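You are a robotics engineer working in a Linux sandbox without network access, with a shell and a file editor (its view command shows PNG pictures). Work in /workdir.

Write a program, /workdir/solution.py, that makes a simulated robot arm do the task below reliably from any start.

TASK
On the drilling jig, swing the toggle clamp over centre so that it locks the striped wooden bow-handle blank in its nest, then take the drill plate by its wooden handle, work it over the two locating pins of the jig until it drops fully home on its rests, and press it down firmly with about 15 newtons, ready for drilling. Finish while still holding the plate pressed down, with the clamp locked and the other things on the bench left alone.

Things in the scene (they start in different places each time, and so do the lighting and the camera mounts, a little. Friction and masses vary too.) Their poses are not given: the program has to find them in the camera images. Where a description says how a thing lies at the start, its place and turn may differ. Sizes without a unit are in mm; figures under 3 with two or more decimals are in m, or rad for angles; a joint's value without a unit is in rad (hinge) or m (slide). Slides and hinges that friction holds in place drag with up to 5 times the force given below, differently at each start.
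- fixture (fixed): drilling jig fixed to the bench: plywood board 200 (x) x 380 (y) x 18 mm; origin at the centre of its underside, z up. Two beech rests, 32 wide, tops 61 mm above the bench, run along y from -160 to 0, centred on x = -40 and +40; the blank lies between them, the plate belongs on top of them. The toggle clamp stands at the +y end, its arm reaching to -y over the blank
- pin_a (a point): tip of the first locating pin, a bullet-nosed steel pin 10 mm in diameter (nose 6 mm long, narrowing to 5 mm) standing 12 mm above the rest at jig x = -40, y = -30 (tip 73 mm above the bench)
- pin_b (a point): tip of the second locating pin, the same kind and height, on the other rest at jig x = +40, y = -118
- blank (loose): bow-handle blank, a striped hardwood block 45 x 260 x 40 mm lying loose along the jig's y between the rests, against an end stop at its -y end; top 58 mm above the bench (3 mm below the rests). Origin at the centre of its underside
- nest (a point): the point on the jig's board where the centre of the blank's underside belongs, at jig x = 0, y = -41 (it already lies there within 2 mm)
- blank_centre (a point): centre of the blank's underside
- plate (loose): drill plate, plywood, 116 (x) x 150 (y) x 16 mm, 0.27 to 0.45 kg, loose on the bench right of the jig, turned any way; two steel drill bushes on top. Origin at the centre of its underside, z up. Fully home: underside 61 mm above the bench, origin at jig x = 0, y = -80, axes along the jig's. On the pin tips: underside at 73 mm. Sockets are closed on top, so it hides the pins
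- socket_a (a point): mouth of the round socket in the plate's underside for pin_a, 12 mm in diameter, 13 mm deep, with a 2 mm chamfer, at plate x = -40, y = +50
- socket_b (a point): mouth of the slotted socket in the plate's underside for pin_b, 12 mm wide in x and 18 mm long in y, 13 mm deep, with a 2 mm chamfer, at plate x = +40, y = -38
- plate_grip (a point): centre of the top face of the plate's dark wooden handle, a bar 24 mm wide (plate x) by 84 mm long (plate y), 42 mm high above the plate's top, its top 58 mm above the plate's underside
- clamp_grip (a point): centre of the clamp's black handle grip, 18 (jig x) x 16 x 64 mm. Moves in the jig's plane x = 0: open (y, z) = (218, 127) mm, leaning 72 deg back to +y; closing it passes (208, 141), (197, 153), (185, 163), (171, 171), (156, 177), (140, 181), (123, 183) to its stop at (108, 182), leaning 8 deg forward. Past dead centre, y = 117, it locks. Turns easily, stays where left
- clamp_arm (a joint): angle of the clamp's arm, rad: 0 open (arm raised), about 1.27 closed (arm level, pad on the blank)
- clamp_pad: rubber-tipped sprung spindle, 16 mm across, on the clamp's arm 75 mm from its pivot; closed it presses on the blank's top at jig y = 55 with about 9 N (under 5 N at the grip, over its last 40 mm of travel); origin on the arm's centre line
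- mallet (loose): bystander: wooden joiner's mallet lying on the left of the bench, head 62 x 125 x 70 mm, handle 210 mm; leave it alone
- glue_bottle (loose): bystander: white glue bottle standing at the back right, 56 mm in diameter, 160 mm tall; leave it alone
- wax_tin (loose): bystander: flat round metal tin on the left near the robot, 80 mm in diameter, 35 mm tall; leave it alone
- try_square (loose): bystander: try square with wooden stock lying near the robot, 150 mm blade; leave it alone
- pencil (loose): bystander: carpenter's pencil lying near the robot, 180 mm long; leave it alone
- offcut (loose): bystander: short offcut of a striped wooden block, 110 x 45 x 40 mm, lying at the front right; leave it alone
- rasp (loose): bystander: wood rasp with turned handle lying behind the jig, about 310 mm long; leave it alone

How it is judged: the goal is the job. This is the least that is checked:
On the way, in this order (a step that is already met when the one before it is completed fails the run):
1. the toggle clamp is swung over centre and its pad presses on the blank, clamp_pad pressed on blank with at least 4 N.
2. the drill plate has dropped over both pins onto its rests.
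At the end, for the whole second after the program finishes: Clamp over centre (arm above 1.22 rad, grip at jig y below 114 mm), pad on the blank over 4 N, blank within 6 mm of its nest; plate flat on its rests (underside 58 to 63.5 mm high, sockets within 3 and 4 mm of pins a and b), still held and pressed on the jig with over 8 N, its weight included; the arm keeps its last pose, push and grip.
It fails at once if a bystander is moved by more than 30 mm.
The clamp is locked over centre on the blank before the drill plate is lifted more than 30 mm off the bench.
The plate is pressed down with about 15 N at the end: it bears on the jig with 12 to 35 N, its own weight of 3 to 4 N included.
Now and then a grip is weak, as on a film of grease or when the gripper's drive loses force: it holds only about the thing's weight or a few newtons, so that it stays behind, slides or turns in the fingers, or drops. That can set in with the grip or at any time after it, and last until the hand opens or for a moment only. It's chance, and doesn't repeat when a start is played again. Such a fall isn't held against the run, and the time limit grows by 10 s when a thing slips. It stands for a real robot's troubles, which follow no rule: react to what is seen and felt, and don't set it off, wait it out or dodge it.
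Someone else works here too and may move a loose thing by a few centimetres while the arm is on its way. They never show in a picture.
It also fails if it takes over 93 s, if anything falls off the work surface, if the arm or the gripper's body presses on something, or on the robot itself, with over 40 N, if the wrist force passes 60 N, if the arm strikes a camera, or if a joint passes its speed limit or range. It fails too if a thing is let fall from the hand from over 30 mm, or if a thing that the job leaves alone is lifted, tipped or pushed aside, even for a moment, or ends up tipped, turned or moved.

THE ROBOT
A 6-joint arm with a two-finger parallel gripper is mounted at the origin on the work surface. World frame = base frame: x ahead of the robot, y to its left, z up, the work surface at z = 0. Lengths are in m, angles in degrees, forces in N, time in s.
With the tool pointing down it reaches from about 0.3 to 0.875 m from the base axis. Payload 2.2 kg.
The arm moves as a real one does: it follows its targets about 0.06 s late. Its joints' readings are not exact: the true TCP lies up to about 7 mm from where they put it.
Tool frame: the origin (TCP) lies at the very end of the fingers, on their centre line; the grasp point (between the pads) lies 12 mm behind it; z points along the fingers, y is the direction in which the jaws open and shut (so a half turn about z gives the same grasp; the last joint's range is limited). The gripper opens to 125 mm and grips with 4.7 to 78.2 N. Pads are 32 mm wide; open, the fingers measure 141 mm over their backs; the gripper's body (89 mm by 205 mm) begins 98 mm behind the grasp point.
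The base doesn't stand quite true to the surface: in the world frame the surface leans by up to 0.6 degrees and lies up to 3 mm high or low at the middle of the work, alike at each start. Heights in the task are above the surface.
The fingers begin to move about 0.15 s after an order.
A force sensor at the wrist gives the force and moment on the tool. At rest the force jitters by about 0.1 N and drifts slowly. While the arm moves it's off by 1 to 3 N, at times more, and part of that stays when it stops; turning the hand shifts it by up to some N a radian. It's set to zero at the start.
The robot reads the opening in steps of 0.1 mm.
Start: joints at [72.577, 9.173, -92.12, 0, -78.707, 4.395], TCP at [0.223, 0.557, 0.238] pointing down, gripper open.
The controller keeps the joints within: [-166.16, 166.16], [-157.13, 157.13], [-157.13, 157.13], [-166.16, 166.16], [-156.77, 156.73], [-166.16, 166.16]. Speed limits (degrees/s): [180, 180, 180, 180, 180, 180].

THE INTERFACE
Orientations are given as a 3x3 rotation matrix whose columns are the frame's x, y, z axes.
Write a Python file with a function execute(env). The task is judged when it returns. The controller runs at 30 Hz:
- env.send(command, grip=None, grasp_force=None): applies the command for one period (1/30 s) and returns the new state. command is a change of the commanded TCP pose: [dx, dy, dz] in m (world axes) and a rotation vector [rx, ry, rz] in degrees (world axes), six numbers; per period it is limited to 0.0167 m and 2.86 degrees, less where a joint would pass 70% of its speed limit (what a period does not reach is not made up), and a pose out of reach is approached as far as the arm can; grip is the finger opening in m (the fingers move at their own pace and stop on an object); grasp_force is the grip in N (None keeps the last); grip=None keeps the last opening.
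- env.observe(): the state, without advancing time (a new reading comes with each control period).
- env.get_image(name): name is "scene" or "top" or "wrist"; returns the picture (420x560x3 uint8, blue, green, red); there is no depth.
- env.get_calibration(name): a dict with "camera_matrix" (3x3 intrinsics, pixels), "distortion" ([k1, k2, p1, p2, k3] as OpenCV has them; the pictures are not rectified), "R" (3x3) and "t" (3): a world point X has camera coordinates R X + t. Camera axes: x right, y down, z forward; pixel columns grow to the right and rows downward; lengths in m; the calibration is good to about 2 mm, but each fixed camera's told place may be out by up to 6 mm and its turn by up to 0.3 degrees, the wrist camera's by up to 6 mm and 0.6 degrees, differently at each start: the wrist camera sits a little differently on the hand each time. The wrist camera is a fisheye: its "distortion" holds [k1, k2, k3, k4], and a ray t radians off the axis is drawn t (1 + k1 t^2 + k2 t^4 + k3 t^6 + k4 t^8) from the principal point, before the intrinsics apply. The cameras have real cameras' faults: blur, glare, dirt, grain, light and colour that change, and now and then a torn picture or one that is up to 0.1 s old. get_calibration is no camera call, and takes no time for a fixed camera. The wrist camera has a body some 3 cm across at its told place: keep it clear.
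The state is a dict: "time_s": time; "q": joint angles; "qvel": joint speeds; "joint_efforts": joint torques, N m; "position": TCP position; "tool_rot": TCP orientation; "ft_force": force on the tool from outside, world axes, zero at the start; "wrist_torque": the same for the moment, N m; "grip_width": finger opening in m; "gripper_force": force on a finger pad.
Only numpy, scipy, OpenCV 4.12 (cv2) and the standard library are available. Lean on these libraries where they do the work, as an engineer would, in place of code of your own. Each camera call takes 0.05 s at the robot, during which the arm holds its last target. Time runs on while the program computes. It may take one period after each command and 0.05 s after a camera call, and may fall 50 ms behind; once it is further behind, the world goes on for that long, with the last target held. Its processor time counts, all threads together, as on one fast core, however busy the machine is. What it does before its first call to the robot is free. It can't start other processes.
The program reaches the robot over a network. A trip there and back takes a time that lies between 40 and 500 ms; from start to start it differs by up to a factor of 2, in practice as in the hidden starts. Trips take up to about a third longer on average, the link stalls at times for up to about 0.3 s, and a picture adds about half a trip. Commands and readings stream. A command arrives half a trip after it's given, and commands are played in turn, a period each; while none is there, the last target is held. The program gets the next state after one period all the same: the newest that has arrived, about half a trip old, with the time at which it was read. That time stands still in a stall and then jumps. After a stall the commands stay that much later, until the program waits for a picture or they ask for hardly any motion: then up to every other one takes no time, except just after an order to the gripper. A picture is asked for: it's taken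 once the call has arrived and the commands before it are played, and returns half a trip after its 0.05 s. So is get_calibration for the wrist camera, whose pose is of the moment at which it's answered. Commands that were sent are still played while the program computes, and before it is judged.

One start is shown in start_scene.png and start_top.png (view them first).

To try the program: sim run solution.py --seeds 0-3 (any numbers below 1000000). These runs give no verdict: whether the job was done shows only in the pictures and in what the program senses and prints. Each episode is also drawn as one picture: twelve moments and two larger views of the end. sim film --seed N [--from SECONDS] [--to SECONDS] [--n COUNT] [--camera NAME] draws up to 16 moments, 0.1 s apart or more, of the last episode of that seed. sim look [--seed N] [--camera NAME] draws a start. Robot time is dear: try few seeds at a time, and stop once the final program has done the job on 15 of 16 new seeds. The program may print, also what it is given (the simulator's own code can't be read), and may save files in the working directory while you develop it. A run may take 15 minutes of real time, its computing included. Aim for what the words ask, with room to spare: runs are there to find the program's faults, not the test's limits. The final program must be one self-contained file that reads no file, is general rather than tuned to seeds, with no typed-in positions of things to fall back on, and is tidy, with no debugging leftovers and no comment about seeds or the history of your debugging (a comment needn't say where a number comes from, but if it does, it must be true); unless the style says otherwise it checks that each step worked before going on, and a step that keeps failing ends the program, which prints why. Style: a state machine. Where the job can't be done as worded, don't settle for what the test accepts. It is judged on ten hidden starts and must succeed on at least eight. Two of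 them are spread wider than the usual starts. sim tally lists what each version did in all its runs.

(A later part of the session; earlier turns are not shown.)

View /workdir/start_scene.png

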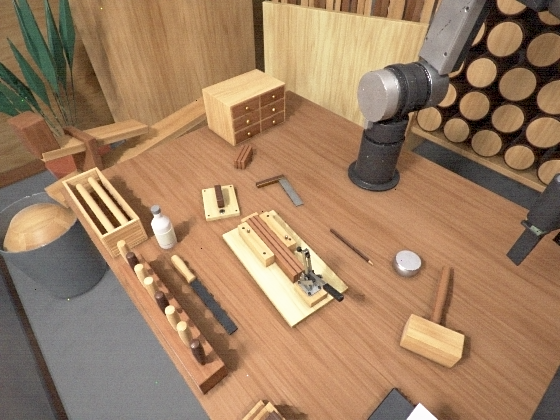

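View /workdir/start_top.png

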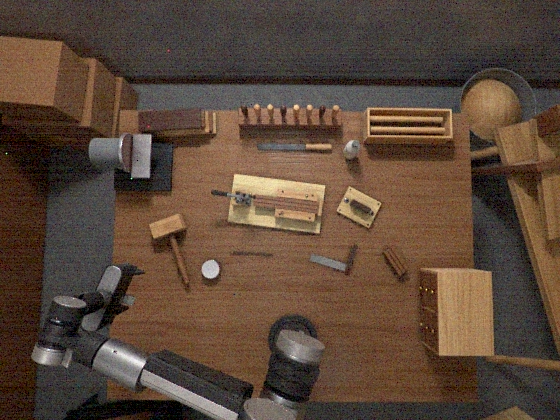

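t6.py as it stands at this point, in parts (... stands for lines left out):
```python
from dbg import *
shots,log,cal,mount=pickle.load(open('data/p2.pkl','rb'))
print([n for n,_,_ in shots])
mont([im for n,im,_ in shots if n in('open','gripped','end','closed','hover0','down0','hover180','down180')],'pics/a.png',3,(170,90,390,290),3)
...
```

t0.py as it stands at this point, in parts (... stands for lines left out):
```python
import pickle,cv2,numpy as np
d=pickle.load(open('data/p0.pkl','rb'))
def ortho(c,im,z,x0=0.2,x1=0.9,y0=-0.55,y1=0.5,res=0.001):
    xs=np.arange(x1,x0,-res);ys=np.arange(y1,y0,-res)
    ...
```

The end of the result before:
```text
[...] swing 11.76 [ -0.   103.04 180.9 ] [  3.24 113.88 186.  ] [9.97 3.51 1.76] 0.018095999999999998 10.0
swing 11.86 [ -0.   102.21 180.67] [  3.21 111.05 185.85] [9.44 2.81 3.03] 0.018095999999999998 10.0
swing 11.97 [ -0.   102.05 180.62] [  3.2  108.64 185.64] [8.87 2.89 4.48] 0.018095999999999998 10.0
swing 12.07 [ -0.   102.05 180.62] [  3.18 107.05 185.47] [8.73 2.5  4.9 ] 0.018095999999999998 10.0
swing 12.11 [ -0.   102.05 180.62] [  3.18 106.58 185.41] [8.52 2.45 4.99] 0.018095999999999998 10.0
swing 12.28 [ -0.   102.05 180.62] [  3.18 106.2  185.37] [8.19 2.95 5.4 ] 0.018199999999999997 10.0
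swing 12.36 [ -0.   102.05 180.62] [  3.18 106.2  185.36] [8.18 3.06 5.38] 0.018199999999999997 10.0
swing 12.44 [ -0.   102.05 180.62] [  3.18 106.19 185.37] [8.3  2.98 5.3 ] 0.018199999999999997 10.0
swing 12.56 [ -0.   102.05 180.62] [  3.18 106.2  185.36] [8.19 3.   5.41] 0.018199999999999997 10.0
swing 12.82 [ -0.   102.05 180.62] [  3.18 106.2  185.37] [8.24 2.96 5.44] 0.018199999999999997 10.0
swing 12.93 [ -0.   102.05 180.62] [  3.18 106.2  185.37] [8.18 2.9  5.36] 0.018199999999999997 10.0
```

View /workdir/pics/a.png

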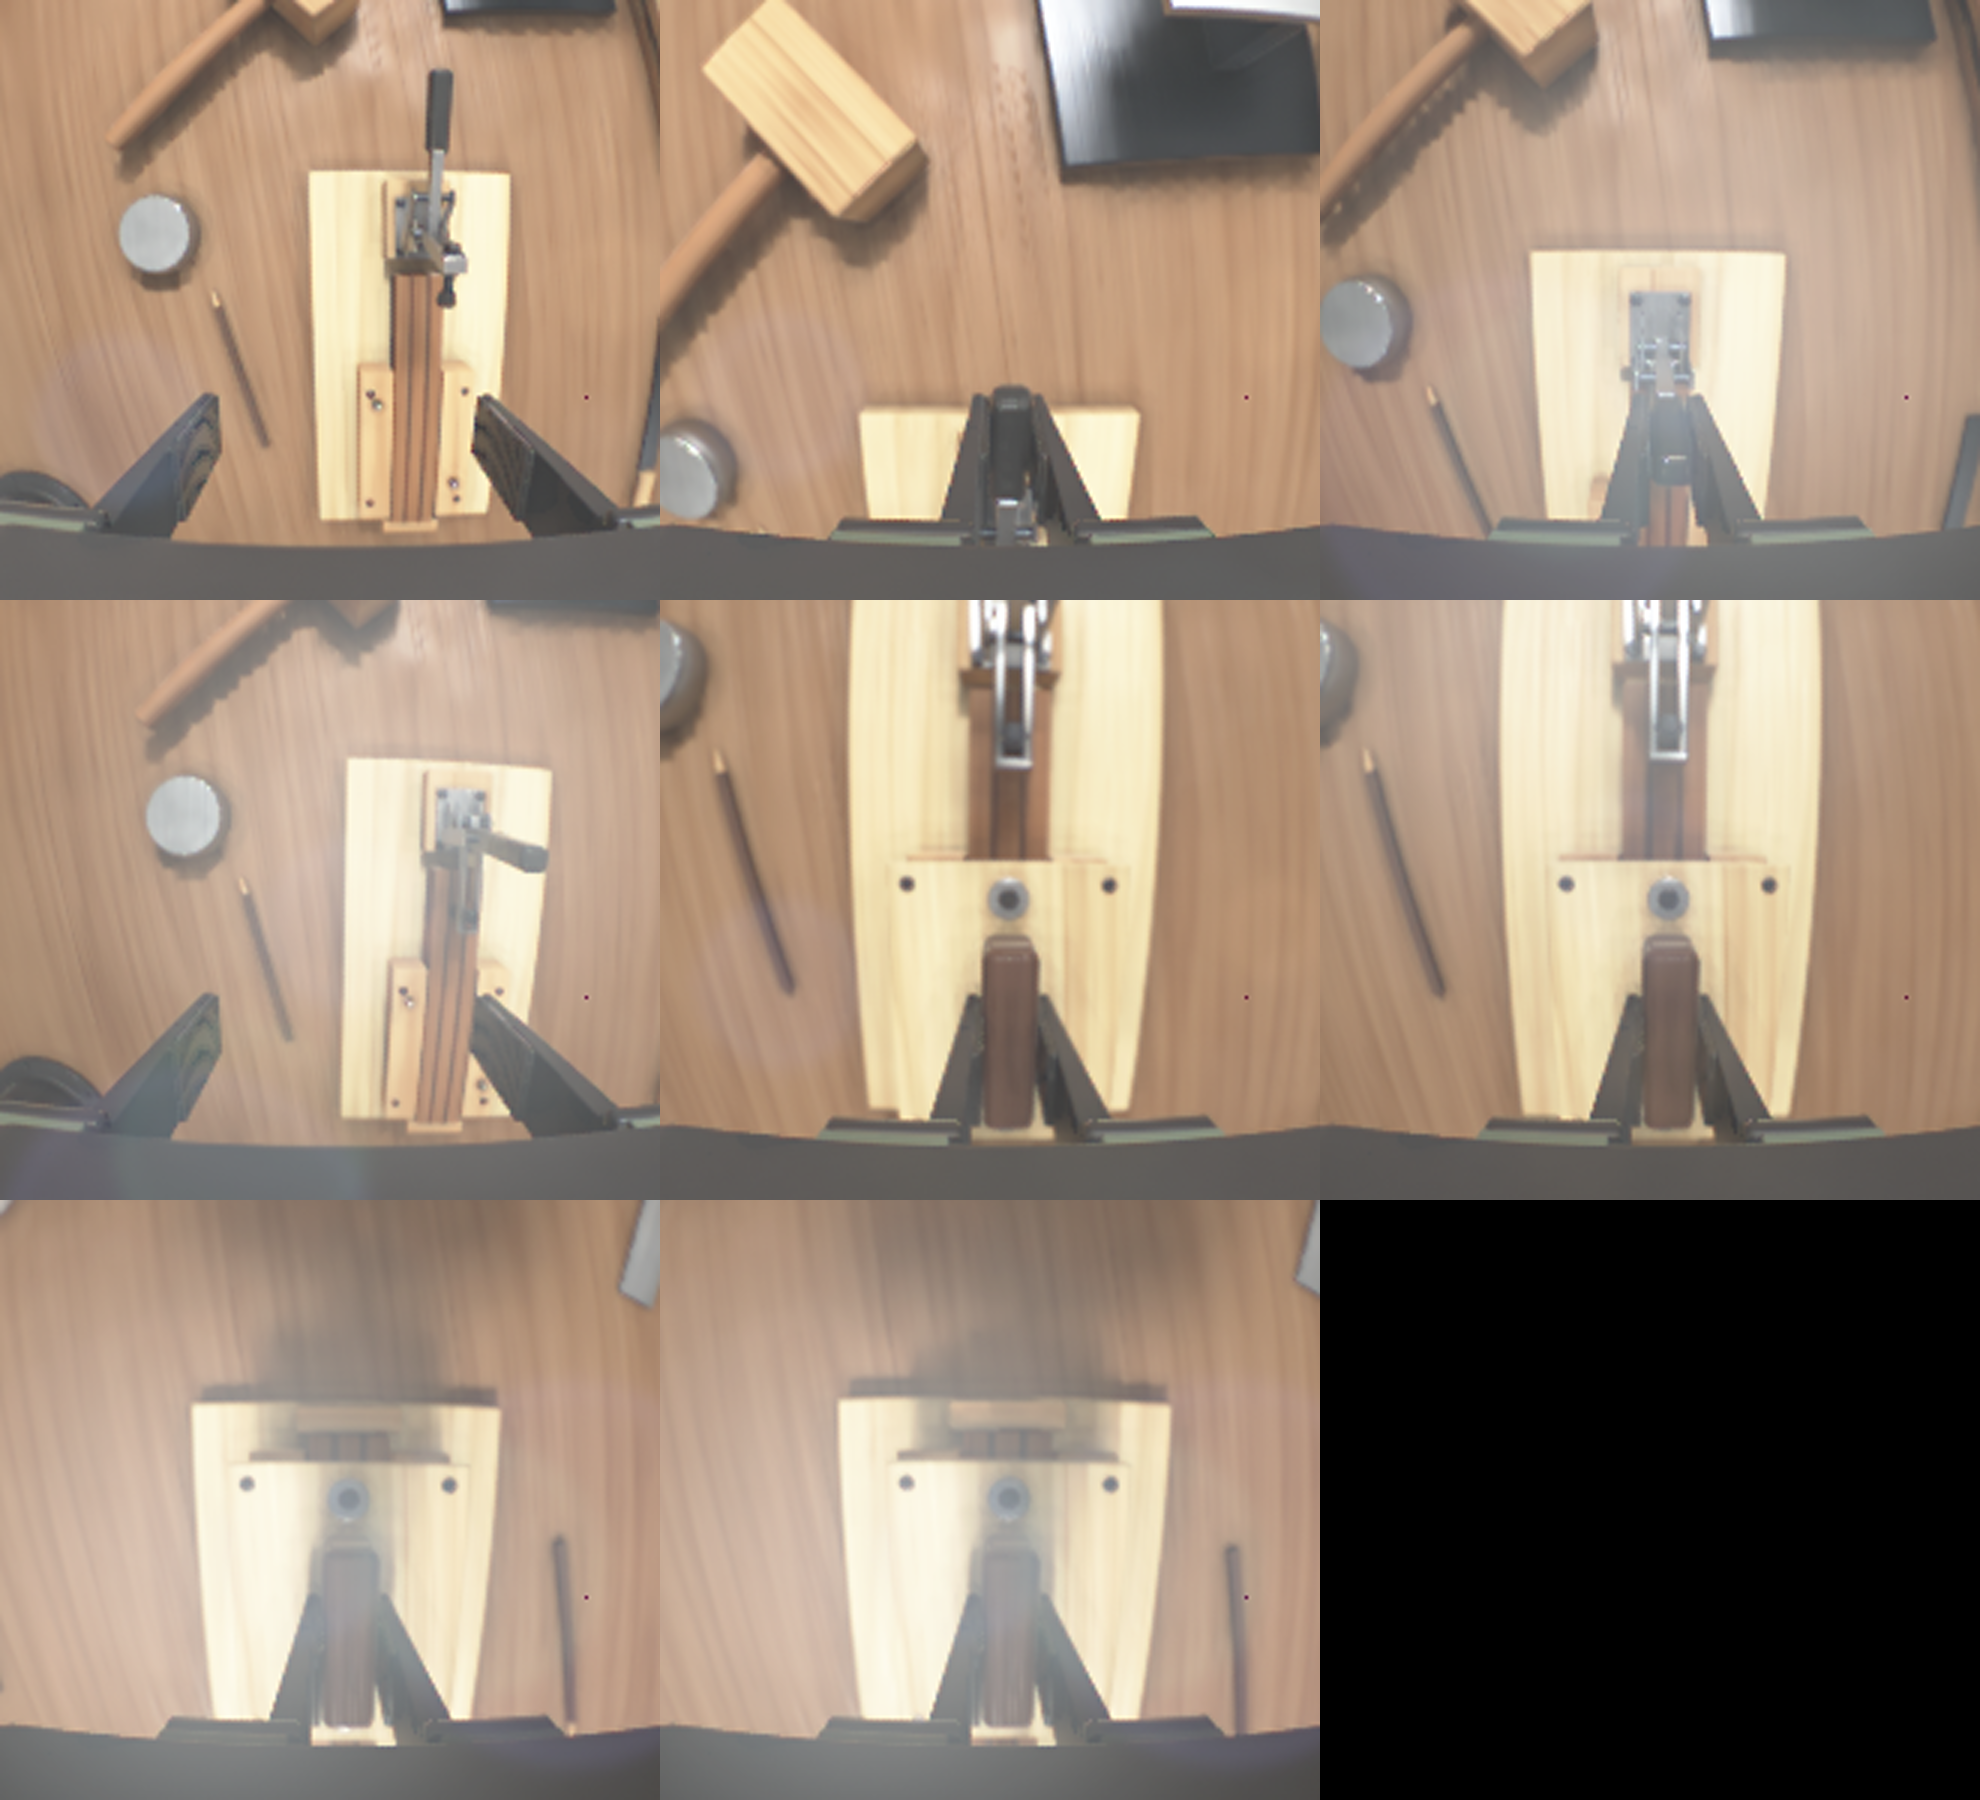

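```bash
cd /workdir; cat > solution.py <<'E'
"""Locks the jig's toggle clamp, then seats the drill plate on its pins and presses it down.

A fixed camera finds the jig and the plate roughly; the wrist camera then fits their edges
and screw heads. The plate looks the same from both ends but belongs on the pins one way
only, so it is tried by feel and given a half turn if it stands on the pin tips.
"""
from collections import Counter
from dataclasses import dataclass
from enum import Enum, auto

import cv2
import numpy as np
from scipy.interpolate import CubicSpline
from scipy.ndimage import map_coordinates
from scipy.optimize import least_squares
from scipy.spatial.transform import Rotation

MM = 1e-3
RATE = 30
UP = np.array([0.0, 0.0, 1.0])
WORKSPACE = (0.25, 0.85, -0.6, 0.45)  # x and y range in which things are looked for

# Clamp: (y, z) of the grip's centre in the jig and its lean, from open (0) to the stop (1).
SWING = np.linspace(0, 1, 9)
GRIP_PATH = CubicSpline(SWING, MM * np.array([
    (218, 127), (208, 141), (197, 153), (185, 163), (171, 171),
    (156, 177), (140, 181), (123, 183), (108, 182)]))
GRIP_LEAN = (72, -8)
GRIP_SIZE = MM * np.array([18, 16, 64])
LOCKED_Y = 114 * MM
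CLAMP_BITE = 14 * MM      # finger tips below the grip's centre
CLAMP_OVERRUN = 12 * MM   # aimed beyond the stop, which the arm's give turns into a push
CLAMP_GRIP_FORCE = 10.0   # light, so that the grip can pivot between the pads

# Plate: heights are those of its underside.
HOME_Y, SEAT_HEIGHT, PIN_HEIGHT = -80 * MM, 61 * MM, 73 * MM
HOVER_HEIGHTS = (110 * MM, 83 * MM)
CARRY_HEIGHT = 180 * MM   # above the glue bottle
TRIAL_LIFT = 20 * MM
HANDLE_WIDTH = 24 * MM
PLATE_BITE = 24 * MM      # finger tips above the plate's underside
PLATE_GRIP_FORCE = 60.0
BEARING_FORCE = 18.5      # 15 N of push and the plate's weight

# Arm
FULL_OPENING, PLATE_OPENING, CLAMP_OPENING = 0.125, 0.100, 0.060
STIFFNESS = np.array([3500.0, 3500.0, 6500.0])  # N/m
TILT_STIFFNESS = 1.5      # N m per degree
SENSOR_SETBACK = 0.248    # from the TCP back to the point about which moments are read
FORCE_LIMIT = 40.0
MAX_TRIES = 4


# ------------------------------------------------------------------ rigid poses (4x4)

def pose(position=(0, 0, 0), rotation=np.eye(3)):
    T = np.eye(4)
    T[:3, :3], T[:3, 3] = rotation, position
    return T


def shift(x=0.0, y=0.0, z=0.0):
    return pose((x, y, z))


def turn(axis, degrees):
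    return pose(rotation=Rotation.from_euler(axis, degrees, degrees=True).as_matrix())


def inv(T):
    return np.linalg.inv(T)


def apply(T, points):
    return np.asarray(points) @ T[:3, :3].T + T[:3, 3]


def yaw_of(T):
    return np.degrees(np.arctan2(T[1, 0], T[0, 0]))


def tilt_of(T):
    return np.degrees(np.arccos(min(1.0, abs(T[2, 2]))))


def levelled(T):
    return shift(*T[:3, 3]) @ turn("z", yaw_of(T))


def at_height(T, z):
    return shift(z=z - T[2, 3]) @ T


def close_to(A, B, distance, degrees):
    angle = Rotation.from_matrix(A[:3, :3].T @ B[:3, :3]).magnitude()
    return np.linalg.norm(A[:3, 3] - B[:3, 3]) < distance and np.degrees(angle) < degrees


HALF_TURN = turn("z", 180)
DOWN = turn("z", 90) @ turn("x", 180)  # hand above a thing, jaws along its x, camera at its +y


# ------------------------------------------------------------------ shapes

class Shape:
    """What a thing shows a camera, given in mm in its own frame.

    lines: (start, end, direction of the brighter side); dots: centres of dark screw
    heads and holes; boxes: (low corner, high corner) of the parts that hide things.
    """

    def __init__(self, lines, spacing, dots=(), boxes=()):
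        points, along, bright = [], [], []
        for start, end, side in lines:
            start, end = np.array(start, float), np.array(end, float)
            length = np.linalg.norm(end - start)
            count = max(2, round(length / spacing))
            points.append(np.linspace(start, end, count))
            along.append(np.tile((end - start) / length, (count, 1)))
            bright.append(np.tile(side, (count, 1)))
        self.points = np.vstack(points) * MM
        self.along, self.bright = np.vstack(along), np.vstack(bright).astype(float)
        self.dots = np.array(dots, float).reshape(-1, 3) * MM
        self.boxes = np.array(boxes, float).reshape(-1, 2, 3) * MM

    def solids(self, T):
        return [(T, box) for box in self.boxes]


def rectangle(x, y, z, sign, inset=4):
    """The sides, then the ends, of a level rectangle: brighter inside (sign 1) or outside (-1)."""
    sides = [((s * x, inset - y, z), (s * x, y - inset, z), (-s * sign, 0, 0)) for s in (-1, 1)]
    ends = [((inset - x, s * y, z), (x - inset, s * y, z), (0, -s * sign, 0)) for s in (-1, 1)]
    return sides + ends


JIG = Shape(
    rectangle(100, 190, 18, 1)
    + [((s * 24, -155, 61), (s * 24, -5, 61), (s, 0, 0)) for s in (-1, 1)],
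    spacing=8,
    dots=[(x, y, 61) for x in (-46, 46) for y in (-20, -140)],
    boxes=[((-56, -160, 18), (56, 0, 60)), ((-32, -187, 18), (32, -169, 54)),
           ((-32, 92, 18), (32, 178, 62)), ((-24, 45, 62), (24, 170, 165)),
           ((-12, 130, 90), (12, 255, 150))])

PLATE = Shape(
    rectangle(58, 75, 16, 1) + rectangle(12, 42, 57, -1)[:2],
    spacing=5,
    dots=[(x, y, 16) for x in (-47.5, 47.5) for y in (-64.5, 64.5)] + [(0, -58, 19), (0, 58, 19)],
    boxes=[((-58, -75, 0), (58, 75, 15)), ((-11, -42, 16), (11, 42, 55))])

PLATE_HANDLE = Shape(rectangle(12, 42, 57, -1, inset=2), spacing=4)

OPEN_FINGERS = Shape(
    [line for s in (-1, 1) for line in (
        ((-12, s * 62.5, 0), (8, s * 62.5, 0), (0, 0, 1)),
        ((-16, s * 62.5, -8), (-16, s * 62.5, -52), (-1, 0, 0)),
        ((16, s * 67.7, -12), (16, s * 70.5, -85), (1, 0, 0)))],
    spacing=3)


def hand_solids(tool, opening):
    """The gripper's body and fingers, with a margin, as boxes that hide things."""
    half = opening / 2 / MM
    boxes = [((-45, -105, -200), (45, 105, -154)), ((-15, -105, -160), (15, 105, -109)),
             ((-18, half - 3, -110), (19, half + 11, 3)), ((-18, -half - 11, -110), (19, 3 - half, 3)),
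             ((-18, half, -120), (19, half + 50, -100)), ((-18, -half - 50, -120), (19, -half, -100))]
    return [(tool, np.array(box) * MM) for box in boxes]


# ------------------------------------------------------------------ vision

def sample(picture, pixels):
    return map_coordinates(picture, [pixels[..., 1], pixels[..., 0]], order=1, mode="nearest")


def pixel_grid(reach):
    steps = np.arange(-reach, reach + 0.01, 0.5)
    return np.stack(np.meshgrid(steps, steps), axis=-1).reshape(-1, 2)


def camera_pose(calibration):
    return inv(pose(calibration["t"], calibration["R"]))


class View:
    """One picture with its camera's model and pose, and the solids that block it."""

    def __init__(self, image, calibration, camera, fisheye=False, solids=()):
        self.K = np.asarray(calibration["camera_matrix"], float)
        self.distortion = np.asarray(calibration["distortion"], float)
        self.camera, self.fisheye, self.solids = camera, fisheye, list(solids)
        self.grey = cv2.GaussianBlur(image[..., 1].astype(np.float32), (0, 0), 0.7)
        self.log = np.log(self.grey + 12)
        self.spots = cv2.GaussianBlur(self.log, (0, 0), 2.6) - cv2.GaussianBlur(self.log, (0, 0), 1.0)

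    def project(self, points):
        local = apply(inv(self.camera), points).reshape(-1, 1, 3)
        if not len(local):
            return np.zeros((0, 2))
        model = cv2.fisheye.projectPoints if self.fisheye else cv2.projectPoints
        return model(local, np.zeros(3), np.zeros(3), self.K, self.distortion)[0].reshape(-1, 2)

    def sees(self, points, solids=()):
        """Which points lie in the picture with no box between them and the camera."""
        pixels = self.project(points)
        seen = np.all((pixels > 8) & (pixels < np.array(self.grey.shape[::-1]) - 8), axis=1)
        for T, (low, high) in [*self.solids, *solids]:
            eye = apply(inv(T), self.camera[:3, 3])
            rays = apply(inv(T), points) - eye + 1e-12
            a, b = (low - eye) / rays, (high - eye) / rays
            enter, leave = np.minimum(a, b).max(axis=1), np.maximum(a, b).min(axis=1)
            seen &= ~((enter < leave) & (enter < 1) & (leave > 0))
        return seen

    def find_edges(self, T, shape, keep, reach):
        """Pixels of the edges nearest the shape's lines, their normals and strengths."""
        points = shape.points[keep]
        at = self.project(apply(T, points))
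        along = self.project(apply(T, points + MM * shape.along[keep])) - at
        side = self.project(apply(T, points + MM * shape.bright[keep])) - at
        along /= np.linalg.norm(along, axis=1, keepdims=True)
        normal = along[:, ::-1] * (1, -1)
        normal *= np.sign(np.sum(normal * side, axis=1, keepdims=True))
        steps = np.arange(-reach, reach + 0.01, 0.5)
        rays = at[:, None] + steps[:, None] * normal[:, None]
        light, dark = (sum(sample(self.grey, rays + d * normal[:, None] + k * along[:, None])
                           for k in (-1, 0, 1)) for d in (0.7, -0.7))
        rise = (light - dark) / (light + dark + 60).mean(axis=1, keepdims=True)
        best = np.argmax(rise * np.exp(-0.5 * (steps / reach) ** 2), axis=1).clip(1, len(steps) - 2)
        before, peak, after = (rise[np.arange(len(at)), best + k] for k in (-1, 0, 1))
        fraction = (0.5 * (before - after) / np.minimum(before - 2 * peak + after, -1e-6)).clip(-1, 1)
        return at + (steps[best] + 0.5 * fraction)[:, None] * normal, normal, peak

    def find_dots(self, T, dots, reach):
        """Pixels of the dark spots nearest the given dots, and their strengths."""
        grid, patch = pixel_grid(reach), pixel_grid(2)
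        pixels = self.project(apply(T, dots))[:, None] + grid
        score = sample(self.spots, pixels) * np.exp(-0.5 * np.sum(grid ** 2, axis=1) / reach ** 2)
        centres = pixels[np.arange(len(dots)), score.argmax(axis=1)]
        peak = sample(self.spots, centres)
        weight = np.maximum(sample(self.spots, centres[:, None] + patch) - 0.5 * peak[:, None], 1e-9)
        return centres + weight @ patch / weight.sum(axis=1, keepdims=True), peak


@dataclass
class Fit:
    pose: np.ndarray
    support: float  # share of the visible outline that lies on an edge in the picture
    dots: int       # screw heads and holes found where they belong

    @property
    def quality(self):
        return self.support + 0.25 * self.dots


def fit_shape(view, shape, guess, slack, turn_slack, solids=(), reaches=(8, 5, 3, 2)):
    """Pulls a shape onto its edges and dots; the slacks (mm, degrees) tie it to the guess."""
    scale = np.r_[np.ones(3) * slack * MM, np.ones(3) * np.radians(turn_slack)]

    def moved(x):
        return guess @ pose(x[:3] * scale[:3], Rotation.from_rotvec(x[3:] * scale[3:]).as_matrix())

    x = np.zeros(6)
    for reach in reaches:
        T = moved(x)
        blocking = [*solids, *shape.solids(T)]
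        keep = view.sees(apply(T, shape.points), blocking)
        if keep.sum() < 20:
            return Fit(guess, 0.0, 0)
        edges, normals, rise = view.find_edges(T, shape, keep, reach)
        dots = shape.dots[view.sees(apply(T, shape.dots), blocking)]
        spots, depth = view.find_dots(T, dots, reach)
        dots, spots = dots[depth > 0.025], spots[depth > 0.025]
        points = np.vstack([shape.points[keep], dots])
        weight, soft = (rise / 0.03).clip(0, 1), reach / 5

        def misses(x):
            pixels = view.project(apply(moved(x), points))
            return np.sum((pixels[:len(edges)] - edges) * normals, axis=1), pixels[len(edges):] - spots

        def residuals(x):
            off_edge, off_dot = misses(x)
            return np.r_[weight * soft * np.arctan(off_edge / soft),
                         2 * soft * np.arctan(off_dot.ravel() / soft), x]

        x = least_squares(residuals, x, max_nfev=8, ftol=1e-3).x
    off_edge, off_dot = misses(x)
    return Fit(moved(x), np.mean((np.abs(off_edge) < 0.8) & (rise > 0.012)),
               int(np.sum(np.linalg.norm(off_dot, axis=1) < 1.2)))


def around(T, radius):
    return T[0, 3] - radius, T[0, 3] + radius, T[1, 3] - radius, T[1, 3] + radius


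def search_shape(view, shape, region, yaws, height=0.0, count=2, cell=4 * MM):
    """The level poses in a region whose outline matches best, as (score, pose), best first."""
    half = int(np.linalg.norm(shape.points[:, :2], axis=1).max() / cell) + 2
    xs = np.arange(region[0] - half * cell, region[1] + half * cell, cell)
    ys = np.arange(region[2] - half * cell, region[3] + half * cell, cell)
    X, Y = np.meshgrid(xs, ys)
    levels, level_of = np.unique(shape.points[:, 2], return_inverse=True)
    fields = []
    for z in levels:
        plane = np.stack([X.ravel(), Y.ravel(), np.full(X.size, z + height)], axis=1)
        flat = sample(view.log, view.project(plane).reshape(*X.shape, 2))
        dy, dx = np.gradient(cv2.GaussianBlur(flat, (0, 0), 1.0))
        seen = view.sees(plane).reshape(X.shape)
        fields += [g * seen / (np.hypot(dx, dy) + 0.02) for g in (dx, dy)]
    field = np.dstack(fields).astype(np.float32)
    scores = []
    for yaw in yaws:
        R = turn("z", yaw)
        cols, rows = (np.round(apply(R, shape.points)[:, :2] / cell).astype(int) + half).T
        template = np.zeros((2 * half + 1, 2 * half + 1, len(fields)), np.float32)
        for axis in (0, 1):
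            np.add.at(template, (rows, cols, 2 * level_of + axis), apply(R, shape.bright)[:, axis])
        scores.append(cv2.matchTemplate(field, template, cv2.TM_CCORR) / len(rows))
    scores, found = np.array(scores), []
    for _ in range(count):
        k, row, col = np.unravel_index(scores.argmax(), scores.shape)
        place = shift(xs[col + half], ys[row + half], height)
        found.append((scores[k, row, col], place @ turn("z", yaws[k])))
        scores[:, max(row - 8, 0):row + 9, max(col - 8, 0):col + 9] = -1
    return found


def spot_shape(view, shape, yaws):
    """The pose of the one clear match in the workspace, or None."""
    (best, T), (second, _) = search_shape(view, shape, WORKSPACE, yaws)
    return T if best > max(0.5, second + 0.08) else None


def fit_plate(view, guesses):
    """The best fit of the plate from a series of guesses, or None if none convinces."""
    best = Fit(np.eye(4), 0.0, 0)
    for guess in guesses:
        fit = fit_shape(view, PLATE, guess, 30, 8)
        best = max(best, fit, key=lambda f: f.quality)
        if best.quality > 1.4:
            break
    return best.pose if best.dots >= 3 and best.quality > 1.0 else None


def plate_guesses(view, near, bench):
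    """Where a loose plate may lie: as expected, flat on the bench, or fallen on the jig."""
    yield near
    region, yaws = around(near, 0.14), np.arange(0, 180, 6.0)
    yield search_shape(view, PLATE, region, yaws, bench)[0][1]
    handles = [found for height in (0.02, 0.065) for found in
               search_shape(view, PLATE_HANDLE, region, yaws, bench + height, count=2, cell=3 * MM)]
    handles.sort(key=lambda found: -found[0])
    top = shift(z=PLATE_HANDLE.points[0, 2])
    for tilt in (np.eye(4), turn("x", 18), turn("x", -18), turn("y", 18), turn("y", -18)):
        for _, T in handles[:3]:
            yield T @ top @ tilt @ inv(top)


def read_swing(view, jig):
    """How far the clamp's handle is swung (0 open, 1 at the stop), or None if it isn't seen."""
    corners = np.array(list(np.ndindex(2, 2, 2))) * GRIP_SIZE - GRIP_SIZE / 2
    swings, scores = np.linspace(0, 1.05, 85), []
    for swing in swings:
        lean = GRIP_LEAN[0] + swing * (GRIP_LEAN[1] - GRIP_LEAN[0])
        grip = jig @ shift(0, *GRIP_PATH(swing)) @ turn("x", -lean)
        hull = cv2.convexHull(view.project(apply(grip, corners)).astype(np.float32))[:, 0]
        sides = np.roll(hull, -1, axis=0) - hull
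        lengths = np.linalg.norm(sides, axis=1)
        outward = (sides[:, ::-1] * (1, -1) / lengths[:, None])[:, None]
        rim = hull[:, None] + np.linspace(0.1, 0.9, 9)[:, None] * sides[:, None]
        contrast = sample(view.log, rim + 1.2 * outward) - sample(view.log, rim - 1.2 * outward)
        scores.append(np.average(contrast.mean(axis=1), weights=lengths))
    return swings[np.argmax(scores)] if max(scores) > 0.1 else None


# ------------------------------------------------------------------ arm

class Obstructed(Exception):
    """The wrist felt more force than any step of the job needs."""


class PlateLost(Exception):
    """The jaws closed on nothing while they should hold the plate."""


class Arm:
    """Absolute moves, pictures and force readings over the delayed, incremental interface."""

    def __init__(self, env):
        self.env = env
        self.calibration = env.get_calibration("wrist")
        self.state = env.observe()
        self.target = self.tool
        self.mount = inv(self.tool) @ camera_pose(self.calibration)
        self.zero = np.zeros(6)
        self.holding = False

    @property
    def tool(self):
        return pose(self.state["position"], self.state["tool_rot"])

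    @property
    def opening(self):
        return self.state["grip_width"]

    @property
    def wrench(self):
        return np.r_[self.state["ft_force"], self.state["wrist_torque"]] - self.zero

    def tare(self):
        self.zero = self.zero + self.settle()

    def send(self, T, guarded=True, **gripper):
        spin = Rotation.from_matrix(T[:3, :3] @ self.target[:3, :3].T).as_rotvec(degrees=True)
        self.state = self.env.send(np.r_[T[:3, 3] - self.target[:3, 3], spin], **gripper)
        self.target = T
        if guarded and np.linalg.norm(self.state["ft_force"]) > FORCE_LIMIT:
            raise Obstructed
        if guarded and self.holding and self.opening < HANDLE_WIDTH / 2:
            raise PlateLost

    def hold(self, seconds):
        for _ in range(round(seconds * RATE)):
            self.send(self.target)

    def follow(self, path, seconds, guarded=True):
        """Runs along path(0..1), starting and stopping gently."""
        for u in np.linspace(0, 1, int(max(seconds, 0.25) * RATE) + 1)[1:]:
            self.send(path(u * u * (3 - 2 * u)), guarded)

    def move(self, goal, speed=0.3, guarded=True):
        """Moves in a line; the hand turns by way of straight ahead, inside the last joint's range."""
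        start, yaw = self.target, yaw_of(goal) - yaw_of(self.target)
        travel = goal[:3, 3] - start[:3, 3]
        tilt = Rotation.from_matrix((inv(turn("z", yaw) @ start) @ goal)[:3, :3]).as_rotvec()

        def path(u):
            R = (turn("z", u * yaw) @ start)[:3, :3] @ Rotation.from_rotvec(u * tilt).as_matrix()
            return pose(start[:3, 3] + u * travel, R)

        angle = np.hypot(yaw, np.degrees(np.linalg.norm(tilt)))
        self.follow(path, 1.5 * max(np.linalg.norm(travel) / speed, angle / 75), guarded)

    def rise_to(self, z):
        if self.target[2, 3] < z:
            self.move(at_height(self.target, z))

    def settle(self):
        """Waits until every command is played, and returns the mean wrench at rest."""
        self.hold(0.15)
        self.env.get_calibration("wrist")  # answered only after the commands before it
        readings = []
        for _ in range(4):
            self.send(self.target)
            readings.append(self.wrench)
        return np.mean(readings, axis=0)

    def set_opening(self, opening):
        """Orders the fingers to an opening; they travel while the arm goes on."""
        self.holding = False
        self.send(self.target, grip=opening)

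    def release(self, opening):
        self.set_opening(opening)
        self.hold(0.3)
        self.settle()

    def grasp(self, width, force):
        """Closes the jaws; true if they stop on something of the given width."""
        self.send(self.target, grip=0.0, grasp_force=force)
        self.hold(0.4)
        for _ in range(3):
            self.settle()
            if self.opening < width + 3 * MM:
                break
        return abs(self.opening - width) < 3 * MM

    def look(self):
        self.hold(0.25)
        image = self.env.get_image("wrist")
        self.state = self.env.observe()
        return View(image, self.calibration, self.tool @ self.mount, True,
                    hand_solids(self.tool, self.opening))

    def calibrate(self, view):
        """Corrects the camera's mount, and the view, by where the open fingers appear."""
        solids, view.solids = view.solids, []
        fingers = fit_shape(view, OPEN_FINGERS, self.tool, 6, 0.4)
        if fingers.support > 0.7:
            self.mount = inv(fingers.pose) @ view.camera
        view.camera, view.solids = self.tool @ self.mount, solids
        return fingers.support > 0.7

    def touch_down(self, depth):
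        """Sinks until something bears; the target never leads the last reading by much."""
        sag, floor = self.tool[2, 3] - self.target[2, 3], self.target[2, 3] - depth
        while self.wrench[2] < 6 and self.target[2, 3] > floor:
            lowest = self.tool[2, 3] - sag - 3 * MM
            z = np.clip(lowest, self.target[2, 3] - 0.012 / RATE, self.target[2, 3])
            self.send(at_height(self.target, z))
            if self.tool[2, 3] - sag - self.target[2, 3] > 2.9 * MM and self.is_still():
                break

    def is_still(self):
        return np.abs(self.state["qvel"]).max() < 0.02

    def bear_down(self, force, centre, steps, tolerance):
        """Trims the push to a force, yielding sideways and about a point in the tool's frame."""
        for step in range(steps + 1):
            wrench = self.settle()
            error = wrench[:3] - force * UP
            if step == steps or (abs(error[2]) < tolerance and np.linalg.norm(error[:2]) < 3):
                break
            pivot = apply(self.target, centre)
            lever = pivot - apply(self.target, (0, 0, -SENSOR_SETBACK))
            moment = (wrench[3:] - np.cross(lever, wrench[:3])) * (1, 1, 0)
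            tilt = Rotation.from_rotvec((moment / TILT_STIFFNESS).clip(-0.5, 0.5), degrees=True)
            self.move(pose(pivot + error / STIFFNESS, tilt.as_matrix()) @ shift(*-pivot) @ self.target)
        return wrench[2]


# ------------------------------------------------------------------ the job

class State(Enum):
    SURVEY = auto()
    INSPECT_CLAMP = auto()
    GRIP_CLAMP = auto()
    SWING_CLAMP = auto()
    FIND_PLATE = auto()
    GRIP_PLATE = auto()
    LIFT = auto()
    CARRY = auto()
    ALIGN = auto()
    LOWER = auto()
    WORK_IN = auto()
    CHECK_SEAT = auto()
    PRESS = auto()
    LET_GO = auto()
    DONE = auto()
    FAILED = auto()


class Job:
    """The state machine: each state is the method of its name and returns the next state."""

    def __init__(self, env):
        self.env, self.arm = env, Arm(env)
        self.setbacks = Counter()
        self.calibrated = False
        self.jig = self.plate = None  # poses in the world
        self.in_hand = None           # the plate's pose in the tool's frame
        self.swing = 0.0
        self.locked = False
        self.stalls = 0               # times that the plate has stood on the pin tips

    def run(self):
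        state = State.SURVEY
        while state not in (State.DONE, State.FAILED):
            try:
                state = getattr(self, state.name.lower())()
            except PlateLost:
                self.plate = at_height(levelled(self.arm.tool @ self.in_hand), self.jig[2, 3])
                self.arm.holding = False
                state = self.retry(State.FIND_PLATE, "the plate slipped out of the hand")
            except Obstructed:
                state = self.back_off()

    def say(self, text):
        print(f"{self.arm.state['time_s']:5.1f} s  {text}")

    def retry(self, state, reason):
        self.setbacks[reason] += 1
        if self.setbacks[reason] >= MAX_TRIES:
            self.say(f"giving up: {reason}, {MAX_TRIES} times")
            return State.FAILED
        self.say(reason)
        return state

    def back_off(self):
        arm = self.arm
        arm.move(shift(z=5 * MM) @ arm.tool, guarded=False)
        self.env.get_calibration("wrist")
        if arm.holding:
            return self.retry(State.CARRY, "the hand met an obstacle")
        arm.send(arm.target, guarded=False, grip=PLATE_OPENING)
        return self.retry(State.FIND_PLATE if self.locked else State.INSPECT_CLAMP,
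                          "the hand met an obstacle")

    # --- poses

    def over_jig(self, x, y, z):
        return self.jig @ shift(x, y, z) @ DOWN

    def on_clamp(self, swing):
        y, z = GRIP_PATH(swing)
        return self.over_jig(0, y, z - CLAMP_BITE)

    def on_plate(self, height):
        """The hand over the plate's handle, the way round that the last joint reaches sooner."""
        ways = [self.plate @ way @ shift(z=height) @ DOWN for way in (np.eye(4), HALF_TURN)]
        here = yaw_of(self.arm.target)
        return min((T for T in ways if abs(yaw_of(T)) < 112), key=lambda T: abs(yaw_of(T) - here))

    def holding_at(self, height):
        """The hand's pose that has the plate square above its home."""
        return self.jig @ shift(0, HOME_Y, height) @ inv(self.in_hand)

    def from_home(self):
        """The plate's pose in the frame of its home."""
        return inv(self.jig @ shift(0, HOME_Y, SEAT_HEIGHT)) @ self.plate

    def is_home(self):
        T = self.from_home()
        return (np.linalg.norm(T[:2, 3]) < 5 * MM and abs(yaw_of(T)) < 3 and tilt_of(T) < 4
                and T[2, 3] < 0.6 * (PIN_HEIGHT - SEAT_HEIGHT))

    # --- looking

    def see_jig(self, view, solids=()):
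        fit = fit_shape(view, JIG, self.jig, 10, (0.2, 0.2, 3), solids, reaches=(5, 3, 2))
        if fit.support > 0.6:
            self.jig = fit.pose
        return fit.support > 0.6

    def see_loose_plate(self):
        view = self.arm.look()
        T = fit_plate(view, plate_guesses(view, self.plate, self.jig[2, 3]))
        if T is not None:
            self.plate = T if T[:3, 0] @ self.plate[:3, 0] > 0 else T @ HALF_TURN
        return T is not None

    def see_held_plate(self, view):
        """Updates the plate's pose in the hand; false if it isn't seen there."""
        tool = self.arm.tool
        fit = fit_shape(view, PLATE, tool @ self.in_hand, 5, 0.5, reaches=(3, 2))
        T = fit.pose
        if fit.dots < 3 and fit.support < 0.8:
            T = fit_plate(view, (tool @ shift(z=slide * MM) @ turn("y", swivel) @ self.in_hand
                                 for swivel in (0, 12, -12) for slide in (0, 12, 24)))
        if T is not None:
            self.plate, self.in_hand = T, inv(tool) @ T
        return T is not None

    def see_plate_on_jig(self):
        view = self.arm.look()
        return self.see_held_plate(view) and self.see_jig(view, PLATE.solids(self.plate))

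    # --- states

    def survey(self):
        jig = plate = None
        for name in ("top", "scene"):
            calibration = self.env.get_calibration(name)
            view = View(self.env.get_image(name), calibration, camera_pose(calibration))
            if jig is None:
                jig = spot_shape(view, JIG, np.arange(-45, 46, 3.0))
            if plate is None:
                plate = spot_shape(view, PLATE, np.arange(-90, 90, 6.0))
            if jig is not None and plate is not None:
                self.jig, self.plate = jig, plate
                return State.INSPECT_CLAMP
        return self.retry(State.SURVEY, "the fixed cameras don't show the jig and the plate")

    def inspect_clamp(self):
        """Looks from one side, where the handle stands out against the board."""
        arm = self.arm
        arm.set_opening(FULL_OPENING)
        arm.rise_to(0.235)
        arm.move(self.over_jig(-0.09, 0.03, 0.26))
        view = arm.look()
        self.calibrated = self.calibrated or arm.calibrate(view)
        yaws = yaw_of(self.jig) + np.arange(-6, 7, 2.0)
        guess = search_shape(view, JIG, around(self.jig, 0.04), yaws, self.jig[2, 3])[0][1]
        fit = fit_shape(view, JIG, guess, 30, (0.4, 0.4, 5))
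        swing = read_swing(view, fit.pose) if fit.support > 0.7 else None
        if swing is None:
            return self.retry(State.INSPECT_CLAMP, "the wrist camera doesn't show the jig and its clamp")
        self.jig, self.swing = fit.pose, min(swing, 1.0)
        self.locked = GRIP_PATH(swing)[0] < LOCKED_Y
        self.say(f"clamp's grip seen at y = {GRIP_PATH(swing)[0] / MM:.0f} mm")
        return State.FIND_PLATE if self.locked else self.retry(State.GRIP_CLAMP, "the clamp is open")

    def grip_clamp(self):
        arm = self.arm
        arm.set_opening(CLAMP_OPENING)
        arm.move(shift(z=0.09) @ self.on_clamp(self.swing))
        self.see_jig(arm.look())
        arm.move(self.on_clamp(self.swing), speed=0.15)
        if not arm.grasp(GRIP_SIZE[0], CLAMP_GRIP_FORCE):
            arm.release(CLAMP_OPENING)
            return self.retry(State.INSPECT_CLAMP, "the jaws missed the clamp's grip")
        across = self.jig[:3, 0]
        self.jig = shift(*across * (across @ (arm.tool - arm.target)[:3, 3])) @ self.jig
        arm.move(self.on_clamp(self.swing))
        return State.SWING_CLAMP

    def swing_clamp(self):
        arm, start = self.arm, self.swing
        arm.follow(lambda u: self.on_clamp(start + u * (1 - start)), 0.5 + 2.3 * (1 - start))
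        arm.move(shift(*-CLAMP_OVERRUN * self.jig[:3, 1]) @ arm.target, speed=0.04)
        push = arm.settle()[:3] @ self.jig[:3, 1]
        self.say(f"clamp swung; its stop pushes back with {push:.1f} N")
        arm.move(self.on_clamp(1.0))
        arm.release(CLAMP_OPENING)
        return State.INSPECT_CLAMP

    def find_plate(self):
        arm = self.arm
        arm.set_opening(PLATE_OPENING)
        arm.rise_to(0.2)
        self.plate = levelled(self.plate)
        arm.move(at_height(self.on_plate(0), 0.24) @ shift(x=-0.03))
        if not self.see_loose_plate():
            return self.retry(State.FIND_PLATE, "the wrist camera doesn't show the plate")
        if tilt_of(self.plate) > 40:
            self.say("giving up: the plate lies too steeply to be taken by its handle")
            return State.FAILED
        return State.GRIP_PLATE

    def grip_plate(self):
        """Comes down in stages with a look after each, as the plate may be moved meanwhile."""
        arm = self.arm
        for height, speed in ((0.08, 0.3), (PLATE_BITE, 0.1)):
            for _ in range(3):
                arm.move(self.on_plate(height), speed)
                if not self.see_loose_plate():
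                    return self.retry(State.FIND_PLATE, "the plate was lost from view")
                leeway = 3 * MM if height == PLATE_BITE else 10 * MM
                if close_to(self.on_plate(height), arm.tool, leeway, 4):
                    break
        self.in_hand = inv(arm.tool) @ self.plate
        if not arm.grasp(HANDLE_WIDTH, PLATE_GRIP_FORCE):
            arm.release(PLATE_OPENING)
            return self.retry(State.FIND_PLATE, "the jaws missed the plate's handle")
        arm.holding = True
        return State.LIFT

    def lift(self):
        """Lifts a little and checks that the plate came along."""
        arm, gripped = self.arm, self.in_hand
        arm.move(shift(z=TRIAL_LIFT) @ arm.target, speed=0.1)
        if not (self.see_held_plate(arm.look()) and close_to(self.in_hand, gripped, 6 * MM, 6)):
            arm.tare()
            return self.retry(State.LET_GO, "the plate slid in the fingers as it was lifted")
        if not self.stalls:
            self.in_hand = min(self.in_hand, self.in_hand @ HALF_TURN,
                               key=lambda T: abs(yaw_of(inv(self.jig) @ arm.tool @ T)))
        return State.CARRY

    def carry(self):
        arm = self.arm
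        above = self.holding_at(HOVER_HEIGHTS[0])
        if np.linalg.norm((above - arm.target)[:2, 3]) > 0.05:
            above = self.holding_at(CARRY_HEIGHT)
        arm.rise_to(above[2, 3])
        arm.move(above)
        return State.ALIGN

    def align(self):
        """Squares the plate with the jig, both measured in the same picture."""
        for height in HOVER_HEIGHTS:
            self.arm.move(self.holding_at(height), speed=0.2)
            if not self.see_plate_on_jig():
                return self.retry(State.ALIGN, "the plate and the jig aren't both seen")
        self.arm.move(self.holding_at(PIN_HEIGHT + 7 * MM))
        return State.LOWER

    def lower(self):
        arm = self.arm
        arm.tare()
        arm.touch_down(35 * MM)
        arm.bear_down(14, self.in_hand[:3, 3], steps=2, tolerance=6)
        return State.WORK_IN if self.stalls > 1 else State.CHECK_SEAT

    def work_in(self):
        """Rubs the plate over the pin tips in a widening spiral, so that the chamfers catch."""
        arm = self.arm
        arm.bear_down(8, self.in_hand[:3, 3], steps=2, tolerance=3)
        start = arm.target

        def spiral(u):
            radius = 8 * MM * np.sin(np.pi * u ** 2)
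            return shift(radius * np.cos(6 * np.pi * u), radius * np.sin(6 * np.pi * u)) @ start

        arm.follow(spiral, 3.0)
        arm.settle()
        arm.touch_down(20 * MM)
        arm.bear_down(14, self.in_hand[:3, 3], steps=2, tolerance=6)
        return State.CHECK_SEAT

    def check_seat(self):
        before = self.in_hand
        if not self.see_plate_on_jig():
            return self.retry(State.CHECK_SEAT, "the lowered plate and the jig aren't both seen")
        x, y, z = self.from_home()[:3, 3] / MM
        self.say(f"plate lowered: ({x:.1f}, {y:.1f}, {z:.1f}) mm from home")
        if not close_to(self.in_hand, before, 4 * MM, 4):
            return self.retry(State.LET_GO, "the plate slid in the fingers as it was lowered")
        if self.is_home():
            return State.PRESS
        self.stalls += 1
        self.in_hand = self.in_hand @ HALF_TURN
        return self.retry(State.CARRY, "the plate won't go home this way round")

    def press(self):
        arm, before = self.arm, self.in_hand
        arm.bear_down(BEARING_FORCE, self.in_hand[:3, 3], steps=6, tolerance=1.5)
        if not self.see_plate_on_jig():
            return self.retry(State.PRESS, "the pressed plate and the jig aren't both seen")
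        force = arm.settle()[2]
        if not close_to(self.in_hand, before, 4 * MM, 4) or arm.state["gripper_force"] < PLATE_GRIP_FORCE / 2:
            return self.retry(State.LET_GO, "the grip gave way under the push")
        if not self.is_home():
            return self.retry(State.CARRY, "the plate isn't home under the push")
        if abs(force - BEARING_FORCE) > 3:
            return self.retry(State.PRESS, "the push doesn't hold steady")
        self.say(f"done: the plate is home and bears on the jig with {force:.1f} N")
        return State.DONE

    def let_go(self):
        """Sets the plate down where it is, to take a fresh grip."""
        arm = self.arm
        arm.touch_down(TRIAL_LIFT + 5 * MM)
        arm.settle()
        arm.release(PLATE_OPENING)
        return State.FIND_PLATE


def execute(env):
    cv2.setNumThreads(1)
    Job(env).run()
E
cat > devtail.py <<'E'


# ---- development recorder (appended to a copy only)
import pickle,time as _time,os
np.set_printoptions(precision=2,suppress=True,linewidth=200)
def desc(T): return np.r_[T[:3,3]*1000,Rotation.from_matrix(T[:3,:3]).as_euler('ZYX',degrees=True)]
REC={}
_fit=fit_shape
def fit_shape(view,shape,guess,*a,**k):
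    f=_fit(view,shape,guess,*a,**k)
    nm={id(JIG):'jig',id(PLATE):'plate',id(OPEN_FINGERS):'fingers'}[id(shape)]
    REC['fits'].append((len(REC['shots'])-1,nm,guess,f.pose,f.support,f.dots))
    return f
class Proxy:
    def __init__(s,env): s.e=env;s.job=None;s.tag=''
    def observe(s): return s.e.observe()
    def get_calibration(s,n): return s.e.get_calibration(n)
    def get_image(s,n):
        im=s.e.get_image(n);st=s.e.observe()
        REC['shots'].append((s.tag,n,im,st,s.job.arm.calibration if n=='wrist' else s.e.get_calibration(n),s.job.arm.mount,s.job.jig,s.job.plate,s.job.arm.target));return im
    def send(s,c,**k):
        k=HOOK(s,k)
        st=s.e.send(c,**k);REC['log'].append((s.tag,st,s.job.arm.target));return st
def HOOK(p,k): return k
def execute(env):
    cv2.setNumThreads(1);REC.update(shots=[],log=[],fits=[])
    p=Proxy(env);job=Job(p);p.job=job;trace=[]
    for st in State:
        nm=st.name.lower()
        if hasattr(job,nm):
            def wrapf(f=getattr(job,nm),nm=nm):
                p.tag=nm;trace.append('%s@%.1f'%(nm,job.arm.state['time_s']));return f()
            setattr(job,nm,wrapf)
    try:
        job.run();p.tag='after';t=job.arm.state['time_s']
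        if job.arm.holding:
            F=[]
            for i in range(35): job.arm.send(job.arm.target,False);F.append(job.arm.wrench)
            F=np.array(F);w=F[-10:].mean(0);lev=apply(job.arm.target,job.in_hand[:3,3])-apply(job.arm.target,(0,0,-SENSOR_SETBACK));m=w[3:]-np.cross(lev,w[:3])
            print('after: Fz %.1f..%.1f'%(F[:,2].min(),F[:,2].max()),'F',w[:3],'cop',np.array([-m[1],m[0]])/w[2]*1000,'home',desc(job.from_home()),'inhand',desc(DOWN@job.in_hand))
    finally:
        print(' '.join(trace))
        n=len(os.listdir('rec'));fn='rec/r%d_%d.pkl'%(n,os.getpid());pickle.dump(REC,open(fn,'wb'));print(fn)
E
mkdir -p rec; cat > mk.sh <<'E'
cat solution.py devtail.py $1 > dev.py
E
cat > t7.py <<'E'
from solution import *
import pickle
shots,log,cal,mount=pickle.load(open('data/p2.pkl','rb'))
for n,im,st in shots:
    if n in('open','closed'):
        T=pose(st['position'],st['tool_rot']);v=View(im,cal,T@mount,True,hand_solids(T,.125))
        f=fit_shape(v,JIG,shift(.5057,.169,-.006)@turn('z',-7.4),30,(.4,.4,5));s=read_swing(v,f.pose);print(n,f.support,f.dots,s,GRIP_PATH(s))
for tag,s,T in log:
    if 20.3<s['time_s']<21.6: print(round(s['time_s'],2),s['position'].round(3))
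d=pickle.load(open('data/p0.pkl','rb'));cal=d['scene'][0]
for s in range(10,30):
    v=View(cv2.imread(f'looks/scene_{s}.png'),cal,camera_pose(cal))
    print(s,*[(round(a,2),T[:2,3].round(2)) for a,T in search_shape(v,JIG,WORKSPACE,np.arange(-45,46,3.))+search_shape(v,PLATE,WORKSPACE,np.arange(-90,90,6.))])
E
python3 t7.py
```

```text
open 1.0 3 0.0625 [0.21315168 0.13425008]
closed 0.9847328244274809 2 0.9875 [0.10930247 0.18227114]
20.43 [ 0.473 -0.185  0.201]
20.46 [ 0.473 -0.185  0.201]
20.46 [ 0.473 -0.185  0.201]
20.49 [ 0.473 -0.185  0.201]
20.52 [ 0.473 -0.185  0.201]
20.59 [ 0.473 -0.185  0.201]
20.62 [ 0.473 -0.185  0.201]
20.65 [ 0.474 -0.185  0.201]
20.68 [ 0.475 -0.185  0.201]
20.71 [ 0.476 -0.186  0.2  ]
20.74 [ 0.478 -0.187  0.197]
20.76 [ 0.478 -0.188  0.194]
20.78 [ 0.478 -0.188  0.189]
20.82 [ 0.477 -0.189  0.181]
20.88 [ 0.475 -0.191  0.164]
20.91 [ 0.475 -0.192  0.155]
20.95 [ 0.474 -0.194  0.142]
20.98 [ 0.474 -0.195  0.132]
21.02 [ 0.473 -0.197  0.122]
21.05 [ 0.473 -0.198  0.112]
21.09 [ 0.472 -0.199  0.1  ]
21.12 [ 0.472 -0.2    0.091]
21.16 [ 0.471 -0.201  0.084]
21.19 [ 0.471 -0.202  0.077]
21.23 [ 0.47  -0.202  0.072]
21.25 [ 0.469 -0.202  0.07 ]
21.28 [ 0.469 -0.202  0.068]
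10 (np.float32(0.78), array([0.52, 0.1 ])) (np.float32(0.52), array([0.52, 0.06])) (np.float32(0.75), array([ 0.42, -0.21])) (np.float32(0.49), array([0.57, 0.12]))
11 (np.float32(0.68), array([0.51, 0.13])) (np.float32(0.51), array([0.51, 0.1 ])) (np.float32(0.55), array([ 0.47, -0.22])) (np.float32(0.52), array([0.57, 0.24]))
12 (np.float32(0.49), array([0.57, 0.16])) (np.float32(0.48), array([ 0.79, -0.45])) (np.float32(0.51), array([ 0.46, -0.14])) (np.float32(0.48), array([0.63, 0.26]))
13 (np.float32(0.55), array([0.55, 0.08])) (np.float32(0.47), array([0.55, 0.12])) (np.float32(0.55), array([ 0.52, -0.17])) (np.float32(0.46), array([ 0.65, -0.01]))
14 (np.float32(0.72), array([0.59, 0.13])) (np.float32(0.48), array([0.6 , 0.08])) (np.float32(0.51), array([ 0.75, -0.44])) (np.float32(0.5), array([ 0.83, -0.42]))
15 (np.float32(0.7), array([0.52, 0.22])) (np.float32(0.48), array([0.51, 0.17])) (np.float32(0.76), array([ 0.6 , -0.17])) (np.float32(0.46), array([0.57, 0.3 ]))
16 (np.float32(0.59), array([0.51, 0.  ])) (np.float32(0.45), array([ 0.51, -0.04])) (np.float32(0.52), array([ 0.4 , -0.32])) (np.float32(0.45), array([0.55, 0.12]))
17 (np.float32(0.65), array([0.5 , 0.02])) (np.float32(0.54), array([0.5 , 0.06])) (np.float32(0.55), array([ 0.58, -0.32])) (np.float32(0.46), array([0.53, 0.14]))
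18 (np.float32(0.67), array([0.59, 0.09])) (np.float32(0.51), array([0.59, 0.05])) (np.float32(0.67), array([ 0.63, -0.24])) (np.float32(0.48), array([0.65, 0.19]))
19 (np.float32(0.59), array([0.45, 0.2 ])) (np.float32(0.39), array([ 0.7 , -0.45])) (np.float32(0.46), array([ 0.82, -0.41])) (np.float32(0.45), array([0.51, 0.3 ]))
20 (np.float32(0.7), array([0.62, 0.04])) (np.float32(0.56), array([0.62, 0.  ])) (np.float32(0.6), array([ 0.73, -0.06])) (np.float32(0.57), array([0.65, 0.15]))
21 (np.float32(0.76), array([ 0.58, -0.02])) (np.float32(0.52), array([ 0.58, -0.05])) (np.float32(0.53), array([ 0.68, -0.14])) (np.float32(0.46), array([ 0.45, -0.43]))
22 (np.float32(0.6), array([0.53, 0.02])) (np.float32(0.52), array([0.53, 0.06])) (np.float32(0.67), array([ 0.46, -0.23])) (np.float32(0.54), array([ 0.83, -0.3 ]))
23 (np.float32(0.66), array([0.55, 0.04])) (np.float32(0.48), array([ 0.55, -0.01])) (np.float32(0.74), array([ 0.53, -0.3 ])) (np.float32(0.51), array([0.6 , 0.12]))
24 (np.float32(0.69), array([0.48, 0.07])) (np.float32(0.46), array([0.48, 0.1 ])) (np.float32(0.63), array([ 0.57, -0.32])) (np.float32(0.48), array([0.51, 0.15]))
25 (np.float32(0.48), array([ 0.47, -0.01])) (np.float32(0.41), array([ 0.82, -0.3 ])) (np.float32(0.55), array([ 0.4, -0.4])) (np.float32(0.48), array([ 0.84, -0.4 ]))
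26 (np.float32(0.59), array([0.48, 0.15])) (np.float32(0.47), array([0.47, 0.22])) (np.float32(0.76), array([ 0.53, -0.29])) (np.float32(0.51), array([0.48, 0.36]))
27 (np.float32(0.49), array([ 0.49, -0.01])) (np.float32(0.41), array([0.49, 0.03])) (np.float32(0.58), array([ 0.5, -0.3])) (np.float32(0.46), array([ 0.37, -0.09]))
28 (np.float32(0.7), array([0.54, 0.06])) (np.float32(0.5), array([0.53, 0.01])) (np.float32(0.72), array([ 0.47, -0.21])) (np.float32(0.49), array([ 0.79, -0.42]))
29 (np.float32(0.5), array([0.52, 0.12])) (np.float32(0.39), array([0.52, 0.15])) (np.float32(0.63), array([ 0.58, -0.19])) (np.float32(0.4), array([ 0.85, -0.3 ]))
```

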